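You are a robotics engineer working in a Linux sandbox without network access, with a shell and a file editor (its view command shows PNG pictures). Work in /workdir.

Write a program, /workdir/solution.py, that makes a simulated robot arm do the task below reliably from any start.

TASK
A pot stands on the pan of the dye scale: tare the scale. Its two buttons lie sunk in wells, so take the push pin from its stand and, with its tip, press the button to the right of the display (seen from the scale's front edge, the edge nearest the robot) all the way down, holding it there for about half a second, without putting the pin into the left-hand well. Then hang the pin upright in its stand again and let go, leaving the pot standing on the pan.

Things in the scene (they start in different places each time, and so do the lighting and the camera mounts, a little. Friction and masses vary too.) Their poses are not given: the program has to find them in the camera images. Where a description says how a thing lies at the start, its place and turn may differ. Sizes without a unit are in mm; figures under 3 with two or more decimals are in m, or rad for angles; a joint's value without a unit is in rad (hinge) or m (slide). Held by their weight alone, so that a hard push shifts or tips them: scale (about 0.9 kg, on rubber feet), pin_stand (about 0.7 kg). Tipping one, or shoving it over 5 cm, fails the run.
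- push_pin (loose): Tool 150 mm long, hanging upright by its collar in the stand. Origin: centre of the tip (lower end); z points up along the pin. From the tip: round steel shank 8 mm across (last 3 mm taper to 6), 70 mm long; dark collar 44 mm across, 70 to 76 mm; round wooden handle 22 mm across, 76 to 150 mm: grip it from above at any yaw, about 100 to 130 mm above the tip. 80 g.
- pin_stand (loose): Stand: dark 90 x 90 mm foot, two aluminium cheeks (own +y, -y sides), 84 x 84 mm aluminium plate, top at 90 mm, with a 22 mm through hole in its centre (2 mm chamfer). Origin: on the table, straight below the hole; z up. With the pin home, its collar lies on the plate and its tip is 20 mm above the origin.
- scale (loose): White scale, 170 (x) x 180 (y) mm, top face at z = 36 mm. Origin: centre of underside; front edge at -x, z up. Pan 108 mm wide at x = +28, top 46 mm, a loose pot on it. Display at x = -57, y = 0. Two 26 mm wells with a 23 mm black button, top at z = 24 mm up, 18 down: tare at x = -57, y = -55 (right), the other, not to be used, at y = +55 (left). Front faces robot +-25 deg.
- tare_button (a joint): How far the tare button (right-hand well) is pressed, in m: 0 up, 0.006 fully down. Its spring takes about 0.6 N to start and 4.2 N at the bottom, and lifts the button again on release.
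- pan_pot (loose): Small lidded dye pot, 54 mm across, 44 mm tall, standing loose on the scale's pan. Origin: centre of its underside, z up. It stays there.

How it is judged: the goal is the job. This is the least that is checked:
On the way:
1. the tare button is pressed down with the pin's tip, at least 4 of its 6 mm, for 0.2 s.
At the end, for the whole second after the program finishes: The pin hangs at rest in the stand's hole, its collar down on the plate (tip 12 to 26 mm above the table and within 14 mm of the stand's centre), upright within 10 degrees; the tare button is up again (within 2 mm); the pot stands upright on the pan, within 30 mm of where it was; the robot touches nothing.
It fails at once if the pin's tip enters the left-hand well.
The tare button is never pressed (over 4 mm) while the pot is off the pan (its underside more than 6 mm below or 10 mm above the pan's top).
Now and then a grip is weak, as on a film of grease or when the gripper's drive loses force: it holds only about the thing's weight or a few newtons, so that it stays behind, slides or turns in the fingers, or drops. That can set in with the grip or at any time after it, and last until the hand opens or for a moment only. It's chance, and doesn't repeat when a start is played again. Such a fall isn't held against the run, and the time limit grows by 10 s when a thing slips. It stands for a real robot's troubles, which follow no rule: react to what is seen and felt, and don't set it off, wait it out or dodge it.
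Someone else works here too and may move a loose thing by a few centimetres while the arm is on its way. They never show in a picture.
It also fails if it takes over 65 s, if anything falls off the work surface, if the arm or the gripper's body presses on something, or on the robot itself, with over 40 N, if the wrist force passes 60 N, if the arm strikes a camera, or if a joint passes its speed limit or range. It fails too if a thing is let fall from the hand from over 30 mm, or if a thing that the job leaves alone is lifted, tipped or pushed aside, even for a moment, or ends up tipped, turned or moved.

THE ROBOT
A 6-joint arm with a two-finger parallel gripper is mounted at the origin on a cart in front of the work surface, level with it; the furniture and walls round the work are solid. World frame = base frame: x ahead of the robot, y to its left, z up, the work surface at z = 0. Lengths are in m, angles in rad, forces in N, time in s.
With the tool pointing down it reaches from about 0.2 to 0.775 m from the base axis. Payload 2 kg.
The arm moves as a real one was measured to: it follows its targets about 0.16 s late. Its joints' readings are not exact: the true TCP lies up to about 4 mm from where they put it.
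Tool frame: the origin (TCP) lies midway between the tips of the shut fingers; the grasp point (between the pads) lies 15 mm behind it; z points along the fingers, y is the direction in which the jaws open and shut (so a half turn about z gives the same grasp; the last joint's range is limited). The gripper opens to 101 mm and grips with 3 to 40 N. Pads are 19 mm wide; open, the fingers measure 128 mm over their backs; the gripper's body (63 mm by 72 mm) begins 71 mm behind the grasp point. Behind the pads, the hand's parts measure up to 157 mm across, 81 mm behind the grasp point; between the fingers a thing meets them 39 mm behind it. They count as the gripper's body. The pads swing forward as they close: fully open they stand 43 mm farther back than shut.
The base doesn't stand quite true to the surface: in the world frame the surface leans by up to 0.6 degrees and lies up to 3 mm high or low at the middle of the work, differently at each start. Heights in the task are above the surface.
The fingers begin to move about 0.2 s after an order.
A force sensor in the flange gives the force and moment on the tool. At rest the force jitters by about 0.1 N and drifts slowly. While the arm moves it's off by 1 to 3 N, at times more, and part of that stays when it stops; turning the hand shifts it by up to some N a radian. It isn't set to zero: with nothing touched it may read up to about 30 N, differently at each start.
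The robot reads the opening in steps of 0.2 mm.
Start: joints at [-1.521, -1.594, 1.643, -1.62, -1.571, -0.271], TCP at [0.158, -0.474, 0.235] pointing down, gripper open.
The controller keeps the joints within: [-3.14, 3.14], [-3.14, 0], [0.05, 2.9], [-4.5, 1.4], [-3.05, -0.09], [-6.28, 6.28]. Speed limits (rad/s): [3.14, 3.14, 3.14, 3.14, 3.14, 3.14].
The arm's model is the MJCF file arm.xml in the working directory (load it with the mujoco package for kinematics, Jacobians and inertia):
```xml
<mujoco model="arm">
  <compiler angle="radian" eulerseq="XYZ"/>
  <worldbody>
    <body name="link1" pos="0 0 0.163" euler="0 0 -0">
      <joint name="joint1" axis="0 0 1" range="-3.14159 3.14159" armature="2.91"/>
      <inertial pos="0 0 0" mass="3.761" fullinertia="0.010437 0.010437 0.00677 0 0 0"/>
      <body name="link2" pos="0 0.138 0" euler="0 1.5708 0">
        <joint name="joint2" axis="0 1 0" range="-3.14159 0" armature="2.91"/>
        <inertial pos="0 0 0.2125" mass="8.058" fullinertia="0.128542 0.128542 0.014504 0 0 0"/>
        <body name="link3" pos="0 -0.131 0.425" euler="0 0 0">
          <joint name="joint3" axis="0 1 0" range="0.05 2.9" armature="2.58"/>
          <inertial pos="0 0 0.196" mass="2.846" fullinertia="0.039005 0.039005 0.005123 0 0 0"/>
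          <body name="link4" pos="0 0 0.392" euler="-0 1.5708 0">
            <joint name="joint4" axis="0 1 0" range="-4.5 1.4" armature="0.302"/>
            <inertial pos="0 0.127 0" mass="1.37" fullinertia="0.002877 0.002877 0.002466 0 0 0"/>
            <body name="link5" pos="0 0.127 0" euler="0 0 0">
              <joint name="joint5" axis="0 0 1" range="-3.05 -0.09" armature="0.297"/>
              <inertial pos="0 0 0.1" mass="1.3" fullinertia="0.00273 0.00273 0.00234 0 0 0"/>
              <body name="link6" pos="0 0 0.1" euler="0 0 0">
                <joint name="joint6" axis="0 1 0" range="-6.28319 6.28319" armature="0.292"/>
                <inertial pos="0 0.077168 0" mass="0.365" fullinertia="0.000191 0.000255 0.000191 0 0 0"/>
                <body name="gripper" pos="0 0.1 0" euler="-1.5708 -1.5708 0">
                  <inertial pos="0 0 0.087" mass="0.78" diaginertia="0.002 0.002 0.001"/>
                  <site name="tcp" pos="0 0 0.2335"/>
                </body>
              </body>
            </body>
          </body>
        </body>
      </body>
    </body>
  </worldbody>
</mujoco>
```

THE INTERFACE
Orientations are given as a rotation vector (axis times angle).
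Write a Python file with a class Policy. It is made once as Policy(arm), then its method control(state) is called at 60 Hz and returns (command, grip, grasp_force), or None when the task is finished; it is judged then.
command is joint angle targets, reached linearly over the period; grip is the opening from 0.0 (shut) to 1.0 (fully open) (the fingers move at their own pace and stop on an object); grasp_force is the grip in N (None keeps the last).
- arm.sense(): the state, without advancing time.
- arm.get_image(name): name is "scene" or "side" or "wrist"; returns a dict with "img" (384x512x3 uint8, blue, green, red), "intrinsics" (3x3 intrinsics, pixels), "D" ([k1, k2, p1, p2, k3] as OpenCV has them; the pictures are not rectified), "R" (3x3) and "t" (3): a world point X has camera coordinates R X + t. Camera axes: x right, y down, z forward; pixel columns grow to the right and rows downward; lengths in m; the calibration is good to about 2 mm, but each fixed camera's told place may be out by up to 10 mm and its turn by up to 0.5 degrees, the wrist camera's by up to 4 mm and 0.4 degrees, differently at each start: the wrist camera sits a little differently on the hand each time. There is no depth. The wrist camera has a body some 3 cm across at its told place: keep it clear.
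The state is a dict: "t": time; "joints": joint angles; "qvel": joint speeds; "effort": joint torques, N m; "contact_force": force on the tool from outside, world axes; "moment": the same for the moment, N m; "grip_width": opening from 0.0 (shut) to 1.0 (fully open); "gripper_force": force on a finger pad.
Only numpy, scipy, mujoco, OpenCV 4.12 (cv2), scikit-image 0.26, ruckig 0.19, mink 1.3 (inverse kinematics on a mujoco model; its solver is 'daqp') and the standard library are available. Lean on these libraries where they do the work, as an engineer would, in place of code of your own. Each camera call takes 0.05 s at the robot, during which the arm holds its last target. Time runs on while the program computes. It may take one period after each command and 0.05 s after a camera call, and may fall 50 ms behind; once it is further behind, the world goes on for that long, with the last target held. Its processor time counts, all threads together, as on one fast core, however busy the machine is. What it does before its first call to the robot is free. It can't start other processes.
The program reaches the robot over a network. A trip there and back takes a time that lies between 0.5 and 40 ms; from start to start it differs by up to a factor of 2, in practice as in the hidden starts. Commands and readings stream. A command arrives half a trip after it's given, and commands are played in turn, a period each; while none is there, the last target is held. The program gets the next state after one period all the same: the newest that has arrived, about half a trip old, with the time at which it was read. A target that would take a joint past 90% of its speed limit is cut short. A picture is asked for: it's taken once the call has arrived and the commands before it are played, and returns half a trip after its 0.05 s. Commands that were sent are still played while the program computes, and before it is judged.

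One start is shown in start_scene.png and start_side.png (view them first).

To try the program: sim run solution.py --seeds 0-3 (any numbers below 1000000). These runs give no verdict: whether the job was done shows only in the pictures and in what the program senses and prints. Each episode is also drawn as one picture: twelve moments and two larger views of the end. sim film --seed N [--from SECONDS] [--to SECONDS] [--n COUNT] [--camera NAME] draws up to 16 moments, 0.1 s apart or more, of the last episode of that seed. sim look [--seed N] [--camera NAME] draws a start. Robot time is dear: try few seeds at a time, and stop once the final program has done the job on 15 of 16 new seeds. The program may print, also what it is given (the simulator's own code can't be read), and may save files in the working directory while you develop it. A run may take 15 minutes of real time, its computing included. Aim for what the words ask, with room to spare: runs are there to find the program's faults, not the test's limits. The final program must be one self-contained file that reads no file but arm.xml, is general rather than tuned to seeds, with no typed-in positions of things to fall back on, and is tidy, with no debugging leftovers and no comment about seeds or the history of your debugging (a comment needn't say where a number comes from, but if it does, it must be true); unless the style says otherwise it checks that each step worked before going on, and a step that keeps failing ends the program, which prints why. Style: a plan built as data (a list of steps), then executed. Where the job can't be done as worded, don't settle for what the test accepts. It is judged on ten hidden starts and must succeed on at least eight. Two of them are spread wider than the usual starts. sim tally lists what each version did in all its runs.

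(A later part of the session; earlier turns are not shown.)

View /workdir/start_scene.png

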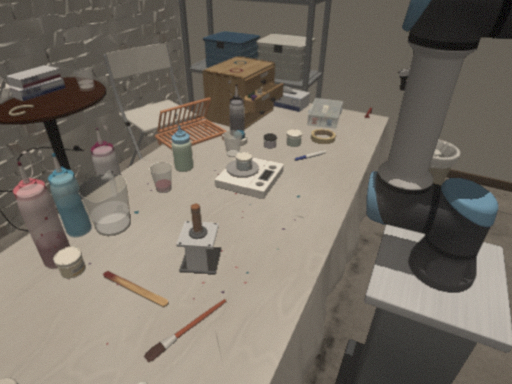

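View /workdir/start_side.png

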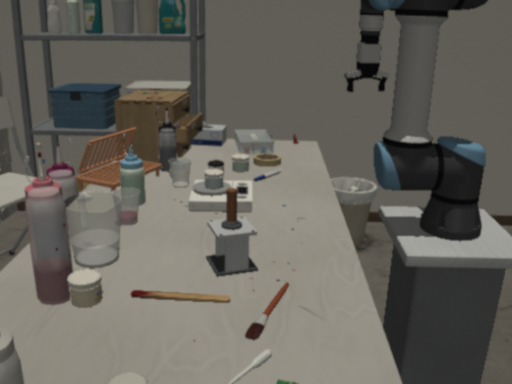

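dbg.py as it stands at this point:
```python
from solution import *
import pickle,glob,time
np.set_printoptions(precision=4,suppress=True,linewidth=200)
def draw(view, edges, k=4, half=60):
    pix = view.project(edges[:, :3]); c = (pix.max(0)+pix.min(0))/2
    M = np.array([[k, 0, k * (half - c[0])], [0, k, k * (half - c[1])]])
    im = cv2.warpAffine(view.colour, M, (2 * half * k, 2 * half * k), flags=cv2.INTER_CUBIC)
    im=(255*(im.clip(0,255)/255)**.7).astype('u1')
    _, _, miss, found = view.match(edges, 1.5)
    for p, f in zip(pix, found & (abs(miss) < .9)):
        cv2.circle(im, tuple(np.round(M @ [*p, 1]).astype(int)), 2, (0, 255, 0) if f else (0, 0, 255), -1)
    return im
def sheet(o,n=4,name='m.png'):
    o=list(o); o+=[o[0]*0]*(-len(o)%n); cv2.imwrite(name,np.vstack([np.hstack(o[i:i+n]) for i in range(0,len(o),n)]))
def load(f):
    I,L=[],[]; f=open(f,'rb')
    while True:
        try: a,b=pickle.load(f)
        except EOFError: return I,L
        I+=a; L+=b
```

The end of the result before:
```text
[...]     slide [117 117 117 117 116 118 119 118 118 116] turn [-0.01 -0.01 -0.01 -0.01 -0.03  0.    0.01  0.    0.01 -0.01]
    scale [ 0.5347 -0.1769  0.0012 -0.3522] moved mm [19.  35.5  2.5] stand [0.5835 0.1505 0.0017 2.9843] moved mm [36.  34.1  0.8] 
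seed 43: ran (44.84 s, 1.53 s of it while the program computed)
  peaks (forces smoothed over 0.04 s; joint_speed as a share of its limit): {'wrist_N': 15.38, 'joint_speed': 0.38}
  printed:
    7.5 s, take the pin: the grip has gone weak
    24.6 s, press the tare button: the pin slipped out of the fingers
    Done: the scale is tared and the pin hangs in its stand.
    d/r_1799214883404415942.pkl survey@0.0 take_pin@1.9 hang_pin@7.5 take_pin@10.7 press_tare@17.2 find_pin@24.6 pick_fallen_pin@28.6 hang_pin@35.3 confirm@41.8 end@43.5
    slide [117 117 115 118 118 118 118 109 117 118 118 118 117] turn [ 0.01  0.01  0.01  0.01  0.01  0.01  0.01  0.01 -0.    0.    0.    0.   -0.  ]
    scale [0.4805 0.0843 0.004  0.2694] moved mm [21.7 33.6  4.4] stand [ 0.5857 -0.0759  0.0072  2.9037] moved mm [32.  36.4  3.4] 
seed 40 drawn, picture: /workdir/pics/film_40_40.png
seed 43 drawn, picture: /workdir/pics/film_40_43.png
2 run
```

```bash
cd /workdir; sed -n '1,125p' solution.py; grep -n "#" solution.py | sed -n '20,60p'; sim run solution.py --seeds 100-107 | grep -v "drawn\|printed"
```

```text
"""Tare the dye scale with the push pin, then hang the pin back in its stand.

Everything is found by fitting the edges of its known shape to wrist-camera pictures. The held
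pin is measured in the same picture as the well or hole it is aimed at, so camera and joint
errors cancel. Contacts are made by feel. The job itself is the list PLAN near the end.
"""
from collections import Counter, namedtuple

import cv2
import mink
import mujoco
import numpy as np
import ruckig
from scipy.spatial.transform import Rotation

DT = 1 / 60
UP = np.array([0.0, 0.0, 1.0])
DOWNWARD = np.diag([1.0, -1.0, -1.0])       # tool pointing down, camera on the far side

# The hand.
GRASP_POINT = np.array([0.0, 0.0, -0.015])  # in the tool frame
PAD_HALF_WIDTH = 0.0095
GRIP_FORCE, FULL_GRIP_FORCE = 25.0, 40.0
HELD_WIDTH = (0.12, 0.30)                   # openings that mean the handle is between the pads
GRIP_AT = 0.115                             # along the pin from its tip: hanging pin
GRIP_AT_FALLEN = 0.108                      # and fallen pin

# Heights above the surface, and places in the scale's frame.
PLATE_TOP, TIP_HOME, CARRY_HEIGHT = 0.090, 0.020, 0.125
SCALE_TOP, BUTTON_UP, BUTTON_DOWN = 0.036, 0.024, 0.018
TARE_WELL = np.array([-0.057, -0.055, 0.0])
PASS_POINT = (-0.092, 0.055)                # the pin is carried past the left-hand well here or farther out

PRESS_FORCE = 9.0                           # well past the spring's 4.2 N, so only the end stop gives it
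PRESS_TIME, RELEASE_LAG = 0.5, 0.25         # the button stays down during the picture and the arm's lag
STEEP = 0.35                                # a pin turned more than this in the hand needs a planned posture

# The part of the surface that is searched (centre, half size), and where it is seen from.
WORK_CENTRE, WORK_HALF = np.array([0.52, 0.0, 0.0]), (0.25, 0.46)
VIEWPOINTS = np.array([[0.58, 0.0, 0.38], [0.60, -0.20, 0.33], [0.60, 0.20, 0.33]])
# Boxes (pose, half size) beyond that part, where other things may stand: tall at the back, low at the sides.
SURROUNDINGS = [(np.array([1.27, 0, 0, 0]), (0.5, 2.0, 0.27)),
                (np.array([0.77, 0.96, 0, 0]), (0.5, 0.5, 0.07)), (np.array([0.77, -0.96, 0, 0]), (0.5, 0.5, 0.07))]


class Failed(Exception):
    """The step did not work and may be tried again."""


class BadGrip(Failed):
    """The pin is still held, but has to be hung up and gripped anew."""


class PinLost(Failed):
    """The pin is neither in the hand nor known to be in its stand."""


def unit(v):
    return v / (np.linalg.norm(v, axis=-1, keepdims=True) + 1e-12)


def angle_between(a, b):
    return np.arccos(np.clip(a @ b, -1, 1))


def rot_z(angle):
    c, s = np.cos(angle), np.sin(angle)
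    return np.array([[c, -s, 0], [s, c, 0], [0, 0, 1.0]])


def turn(rotvec):
    return Rotation.from_rotvec(rotvec).as_matrix()


def turn_onto(a, b):
    return turn(unit(np.cross(a, b)) * angle_between(a, b))


def bezier(points, s):
    return (1 - s) ** 2 * points[0] + 2 * s * (1 - s) * points[1] + s ** 2 * points[2]


def on(pose, point):
    """World position of a point of a thing whose pose is (x, y, z, yaw)."""
    return pose[:3] + rot_z(pose[3]) @ point


# ---------------------------------------------------------------------------------- shapes
# A shape is an array of edge samples: point (3), tangent (3), outward direction (3), kind.
ANY, DARK, WOOD, BAND = range(4)            # DARK, WOOD: what lies inside; BAND: wood meets a metal band


def circle(centre, radius, count, kind):
    a = np.arange(count) * 2 * np.pi / count
    c, s, zero = np.cos(a), np.sin(a), np.zeros(count)
    x, y, z = centre
    return np.column_stack([x + radius * c, y + radius * s, z + zero, -s, c, zero, c, s, zero, kind + zero])


def line(a, b, outward, spacing, kind):
    a, b = np.array(a), np.array(b)
    count = round(np.linalg.norm(b - a) / spacing)
    points = a + (np.arange(count)[:, None] + 0.5) / count * (b - a)
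    return np.hstack([points, np.tile([*unit(b - a), *outward, kind], (count, 1))])


def rectangle(centre, half_x, half_y, spacing, kind):
    corners = np.array([[1, -1, 0], [1, 1, 0], [-1, 1, 0], [-1, -1, 0]]) * [half_x, half_y, 0] + centre
    return np.vstack([line(a, b, unit(np.cross(b - a, UP)), spacing, kind)
                      for a, b in zip(corners, np.roll(corners, -1, 0))])


def placed(edges, R, origin):
    return np.hstack([edges[:, :3] @ R.T + origin, edges[:, 3:6] @ R.T, edges[:, 6:9] @ R.T, edges[:, 9:]])


SCALE = np.vstack([circle((-0.057, y, SCALE_TOP), 0.013, 20, DARK) for y in (-0.055, 0.055)] + [
    rectangle((-0.057, 0, SCALE_TOP), 0.017, 0.033, 0.006, DARK),       # display
    rectangle((0, 0, SCALE_TOP), 0.085, 0.090, 0.016, ANY),
    circle((0.028, 0, 0.046), 0.054, 24, ANY)])                         # pan
PLATE = np.vstack([rectangle((0, 0, PLATE_TOP), 0.042, 0.042, 0.008, ANY)] + [
    circle((x, y, 0.0905), 0.003, 10, DARK) for x in (-0.034, 0.034) for y in (-0.038, 0.038)])  # screws
EMPTY_STAND = np.vstack([PLATE, circle((0, 0, 0.089), 0.0112, 20, DARK)])
FULL_STAND = np.vstack([PLATE, circle((0, 0, 0.092), 0.0218, 28, DARK)])

126:# The pin's cylinders (radius, from, to), its rims (+1: an upper end) and the borders of bare wood.
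167:# ---------------------------------------------------------------------------------- vision
178:        self.wood = (red - blue) / (blue + green + red + 0.25)      # zero on the surface, high on the handle
307:        dark_share = agreement([view], outline(shape[:, 9] == DARK), pose, 0.9)   # pale edges may not show at all
432:# ---------------------------------------------------------------------------------- the arm
433:# Balls (x, y, z, radius) that cover the half-open hand and its camera, in the tool frame.
513:        self.pad_force = 0.0                # as felt when the fingers had shut
514:        self.hold = None                    # see held_pin; None while the hand is empty
660:# ---------------------------------------------------------------------------------- the steps
799:        slack = max(robot.hold[2] - 0.104, 0)       # how far the pin can slide up until it meets the palm
848:        if miss[2] > -0.005 or np.hypot(*miss[:2]) > 0.015:       # the tip is not in the hole yet
952:# ---------------------------------------------------------------------------------- the plan
966:# What replaces the rest of the plan after a mishap. After any other failure the step is tried again.
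seed 100: ran (23.77 s, 0.44 s of it while the program computed)
  peaks (forces smoothed over 0.04 s; joint_speed as a share of its limit): {'wrist_N': 12.9, 'joint_speed': 0.38}
    Done: the scale is tared and the pin hangs in its stand.
seed 101: ran (25.88 s, 0.47 s of it while the program computed)
  peaks (forces smoothed over 0.04 s; joint_speed as a share of its limit): {'wrist_N': 15.84, 'joint_speed': 0.38}
    Done: the scale is tared and the pin hangs in its stand.
seed 102: ran (24.68 s, 0.54 s of it while the program computed)
  peaks (forces smoothed over 0.04 s; joint_speed as a share of its limit): {'wrist_N': 14.47, 'joint_speed': 0.38}
    Done: the scale is tared and the pin hangs in its stand.
seed 103: ran (24.67 s, 0.76 s of it while the program computed)
  peaks (forces smoothed over 0.04 s; joint_speed as a share of its limit): {'wrist_N': 12.69, 'joint_speed': 0.38}
    Done: the scale is tared and the pin hangs in its stand.
seed 104: ran (24.17 s, 0.44 s of it while the program computed)
  peaks (forces smoothed over 0.04 s; joint_speed as a share of its limit): {'wrist_N': 15.85, 'joint_speed': 0.38}
    Done: the scale is tared and the pin hangs in its stand.
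seed 105: ran (25.15 s, 0.53 s of it while the program computed)
  peaks (forces smoothed over 0.04 s; joint_speed as a share of its limit): {'wrist_N': 11.06, 'joint_speed': 0.38}
    Done: the scale is tared and the pin hangs in its stand.
seed 106: ran (25.47 s, 0.38 s of it while the program computed)
  peaks (forces smoothed over 0.04 s; joint_speed as a share of its limit): {'wrist_N': 13.95, 'joint_speed': 0.38}
    Done: the scale is tared and the pin hangs in its stand.
seed 107: ran (23.44 s, 0.57 s of it while the program computed)
  peaks (forces smoothed over 0.04 s; joint_speed as a share of its limit): {'wrist_N': 13.7, 'joint_speed': 0.38}
    Done: the scale is tared and the pin hangs in its stand.
8 run
```

```bash
cd /workdir; sim run solution.py --seeds 108-115 | grep -v "drawn\|printed"; python - <<'E'
import cv2,glob,numpy as np
o=[]
for s in range(100,116):
    im=cv2.imread(glob.glob(f'pics/film_*_{s}.png')[0])[675:]
    x=np.hstack([im[40:330,180:470],im[90:380,730:1000]]); cv2.putText(x,str(s),(5,25),0,.8,(0,0,255),2); o.append(x)
cv2.imwrite('m.png',np.vstack([np.hstack(o[i:i+4]) for i in range(0,16,4)]))
E
sim film --seed 100 --from 11.5 --to 14.5 --n 16 --camera wrist
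```

View /workdir/m.png

```text
seed 108: ran (24.77 s, 0.51 s of it while the program computed)
  peaks (forces smoothed over 0.04 s; joint_speed as a share of its limit): {'wrist_N': 12.9, 'joint_speed': 0.38}
    Done: the scale is tared and the pin hangs in its stand.
seed 109: ran (28.8 s, 1.82 s of it while the program computed)
  peaks (forces smoothed over 0.04 s; joint_speed as a share of its limit): {'wrist_N': 14.87, 'joint_speed': 0.38}
    7.0 s, take the pin: the pin is not to be seen in the hand
    10.7 s, press the tare button: the pin is not to be seen in the hand
    11.5 s, press the tare button: the pin is not to be seen in the hand
    Done: the scale is tared and the pin hangs in its stand.
seed 110: ran (26.15 s, 0.57 s of it while the program computed)
  peaks (forces smoothed over 0.04 s; joint_speed as a share of its limit): {'wrist_N': 14.3, 'joint_speed': 0.38}
    Done: the scale is tared and the pin hangs in its stand.
seed 111: ran (23.33 s, 0.49 s of it while the program computed)
  peaks (forces smoothed over 0.04 s; joint_speed as a share of its limit): {'wrist_N': 13.17, 'joint_speed': 0.38}
    Done: the scale is tared and the pin hangs in its stand.
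seed 112: ran (24.08 s, 0.4 s of it while the program computed)
  peaks (forces smoothed over 0.04 s; joint_speed as a share of its limit): {'wrist_N': 15.56, 'joint_speed': 0.38}
    Done: the scale is tared and the pin hangs in its stand.
seed 113: ran (35.58 s, 0.47 s of it while the program computed)
  peaks (forces smoothed over 0.04 s; joint_speed as a share of its limit): {'wrist_N': 13.07, 'joint_speed': 0.38}
    7.9 s, take the pin: the pin slid in the fingers as it was lifted
    Done: the scale is tared and the pin hangs in its stand.
seed 114: ran (26.92 s, 0.52 s of it while the program computed)
  peaks (forces smoothed over 0.04 s; joint_speed as a share of its limit): {'wrist_N': 13.84, 'joint_speed': 0.38}
    Done: the scale is tared and the pin hangs in its stand.
seed 115: ran (27.22 s, 0.4 s of it while the program computed)
  peaks (forces smoothed over 0.04 s; joint_speed as a share of its limit): {'wrist_N': 14.34, 'joint_speed': 0.38}
    Done: the scale is tared and the pin hangs in its stand.
8 run
picture: /workdir/pics/part_0_100.png
```

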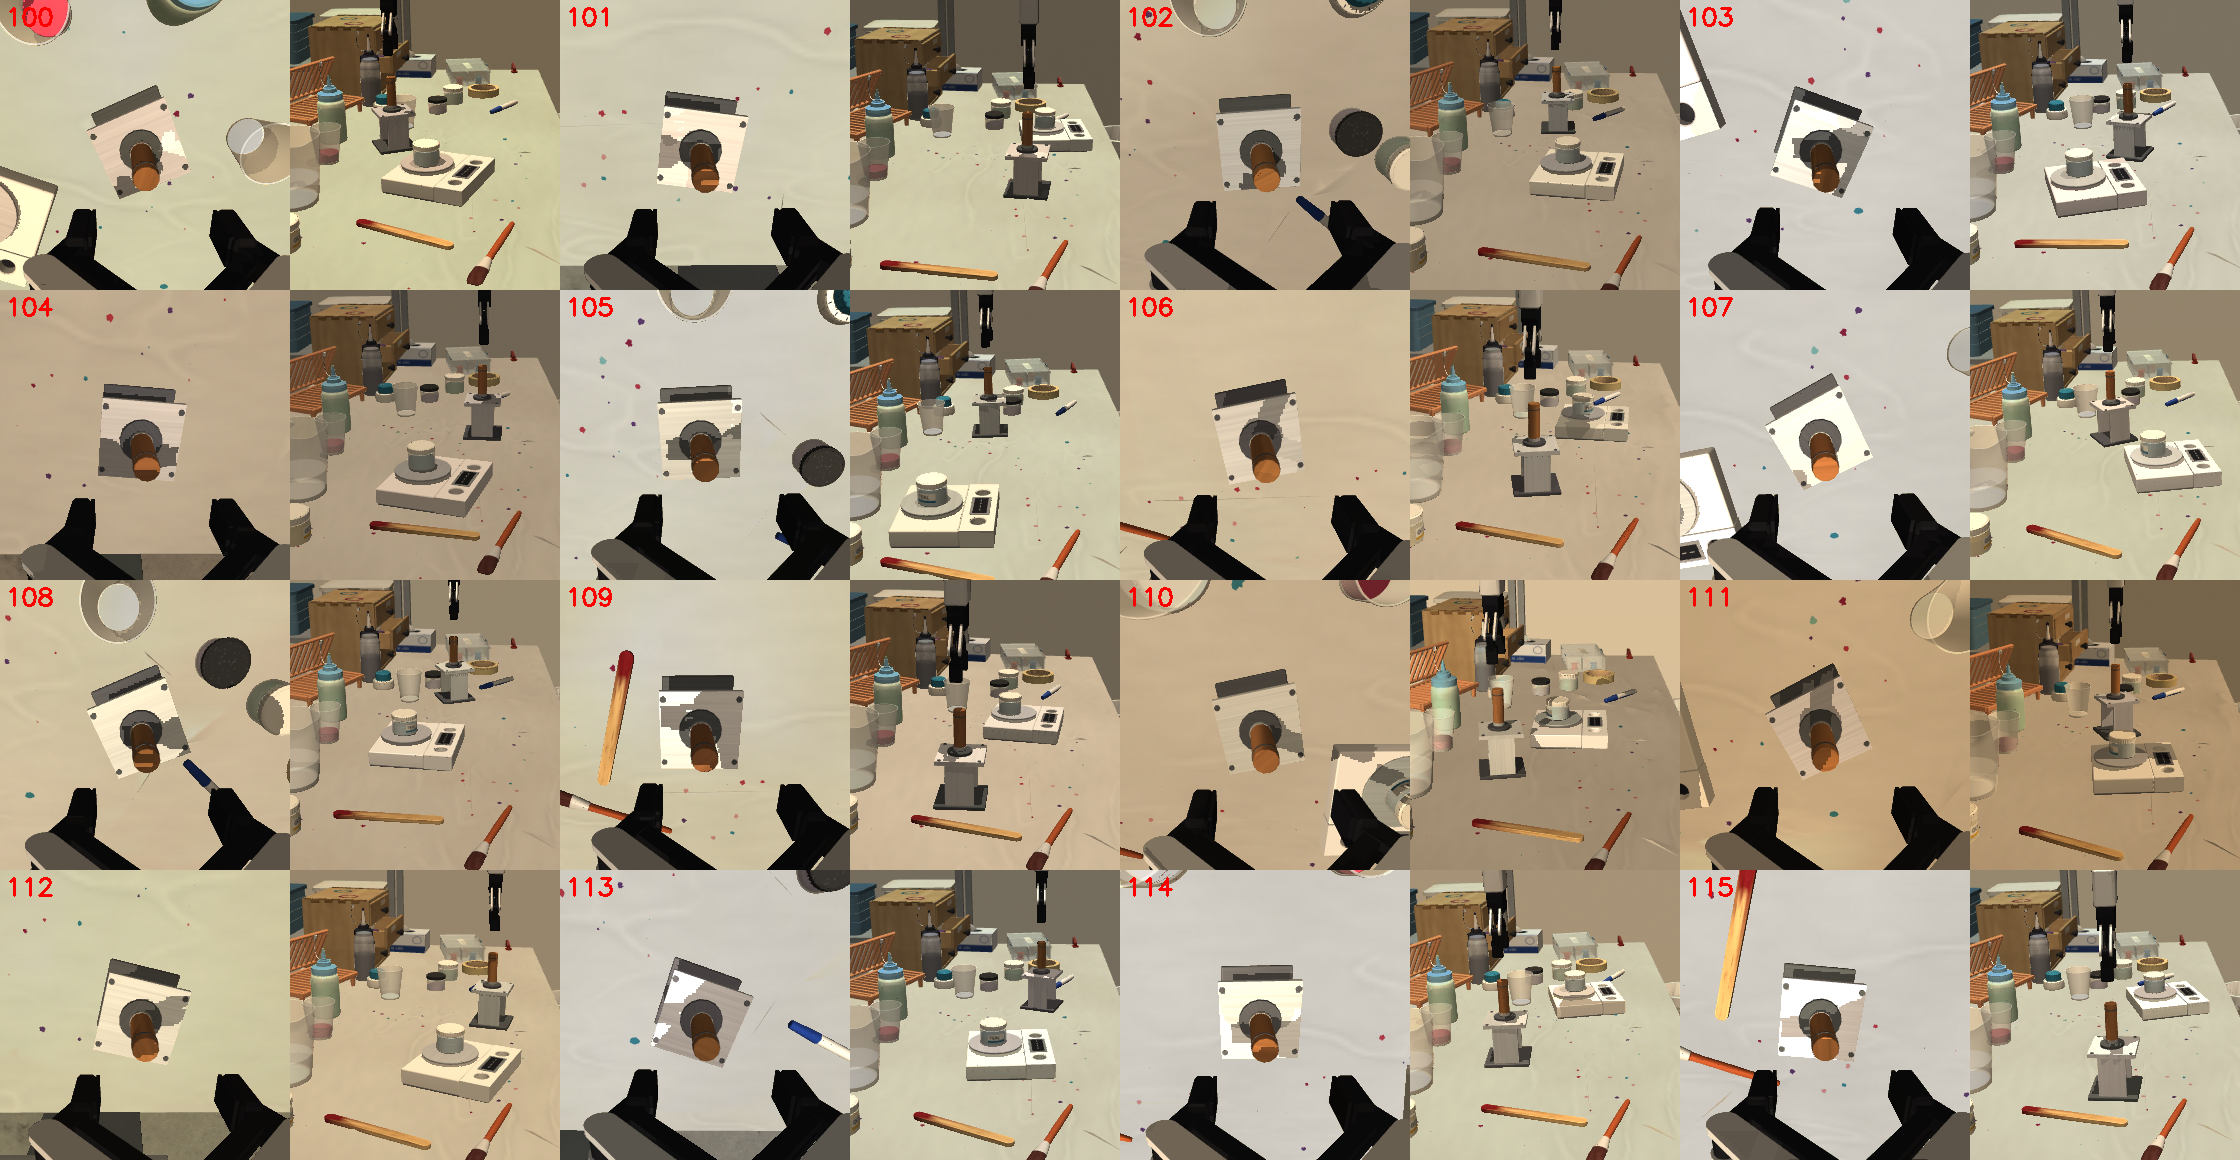

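```bash
cd /workdir; sim run dev.py --seeds 109 | grep -v drawn; cat > t11.py <<'E'
from dbg import *
I,L=load(sorted(glob.glob('d/r_*'))[-1]); o=[]
for im in I:
    if im['hold0'] is None: continue
    v=View(im); ol=lambda x,v:held_outline(x,v,*im['tcp']); x,s=fit([v],ol,np.array([0,0,.116,0]),(.004,.003,.01,.1)); print(im['who'],x,round(s,2),im['hold'])
    e,sh=ol(x,v); o.append(draw(v,e[sh]))
    if len(o)==3: o.append(cv2.resize(cv2.applyColorMap((np.clip(v.wood[160:290,225:355]/.2+.3,0,1)*255).astype('u1'),cv2.COLORMAP_JET),(480,480)))
sheet(o[:8])
E
python t11.py
```

View /workdir/m.png

View /workdir/pics/part_0_100.png

```text
seed 109: ran (14.73 s, 2.05 s of it while the program computed)
  peaks (forces smoothed over 0.04 s; joint_speed as a share of its limit): {'wrist_N': 3.67, 'joint_speed': 0.38}
  printed:
    6.9 s, take the pin: the pin is not to be seen in the hand
    10.6 s, press the tare button: the pin is not to be seen in the hand
    11.4 s, press the tare button: the pin is not to be seen in the hand
    12.2 s, press the tare button: the pin is not to be seen in the hand
    13.0 s, press the tare button: the pin is not to be seen in the hand
    Giving up: could not press the tare button in 4 tries.
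    d/r_1799215173024447519.pkl survey@0.0 take_pin@1.8 press_tare@6.9 settle@10.6 press_tare@11.2 settle@11.4 press_tare@12.0 settle@12.2 press_tare@12.8 end@13.0
    slide [115 115 115 115 115] turn [0. 0. 0. 0. 0.]
    scale [ 0.5093 -0.0957  0.0031 -0.1368] moved mm [0. 0. 0.] stand [ 0.6194  0.2775  0.005  -0.0005] moved mm [1.5 1.2 4.6] 
1 run
take_pin [-0.0001 -0.0003  0.1164  0.0035] 0.23 [0.    0.    0.115 0.   ]
line_up [-0.0008  0.0003  0.1152  0.0087] 0.2 [0.    0.    0.115 0.   ]
line_up [ 0.0002  0.0007  0.1129 -0.0269] 0.21 [0.    0.    0.115 0.   ]
line_up [-0.0007  0.0033  0.1148 -0.0074] 0.47 [0.    0.    0.115 0.   ]
line_up [-0.001   0.0011  0.1154  0.0045] 0.25 [0.    0.    0.115 0.   ]
```

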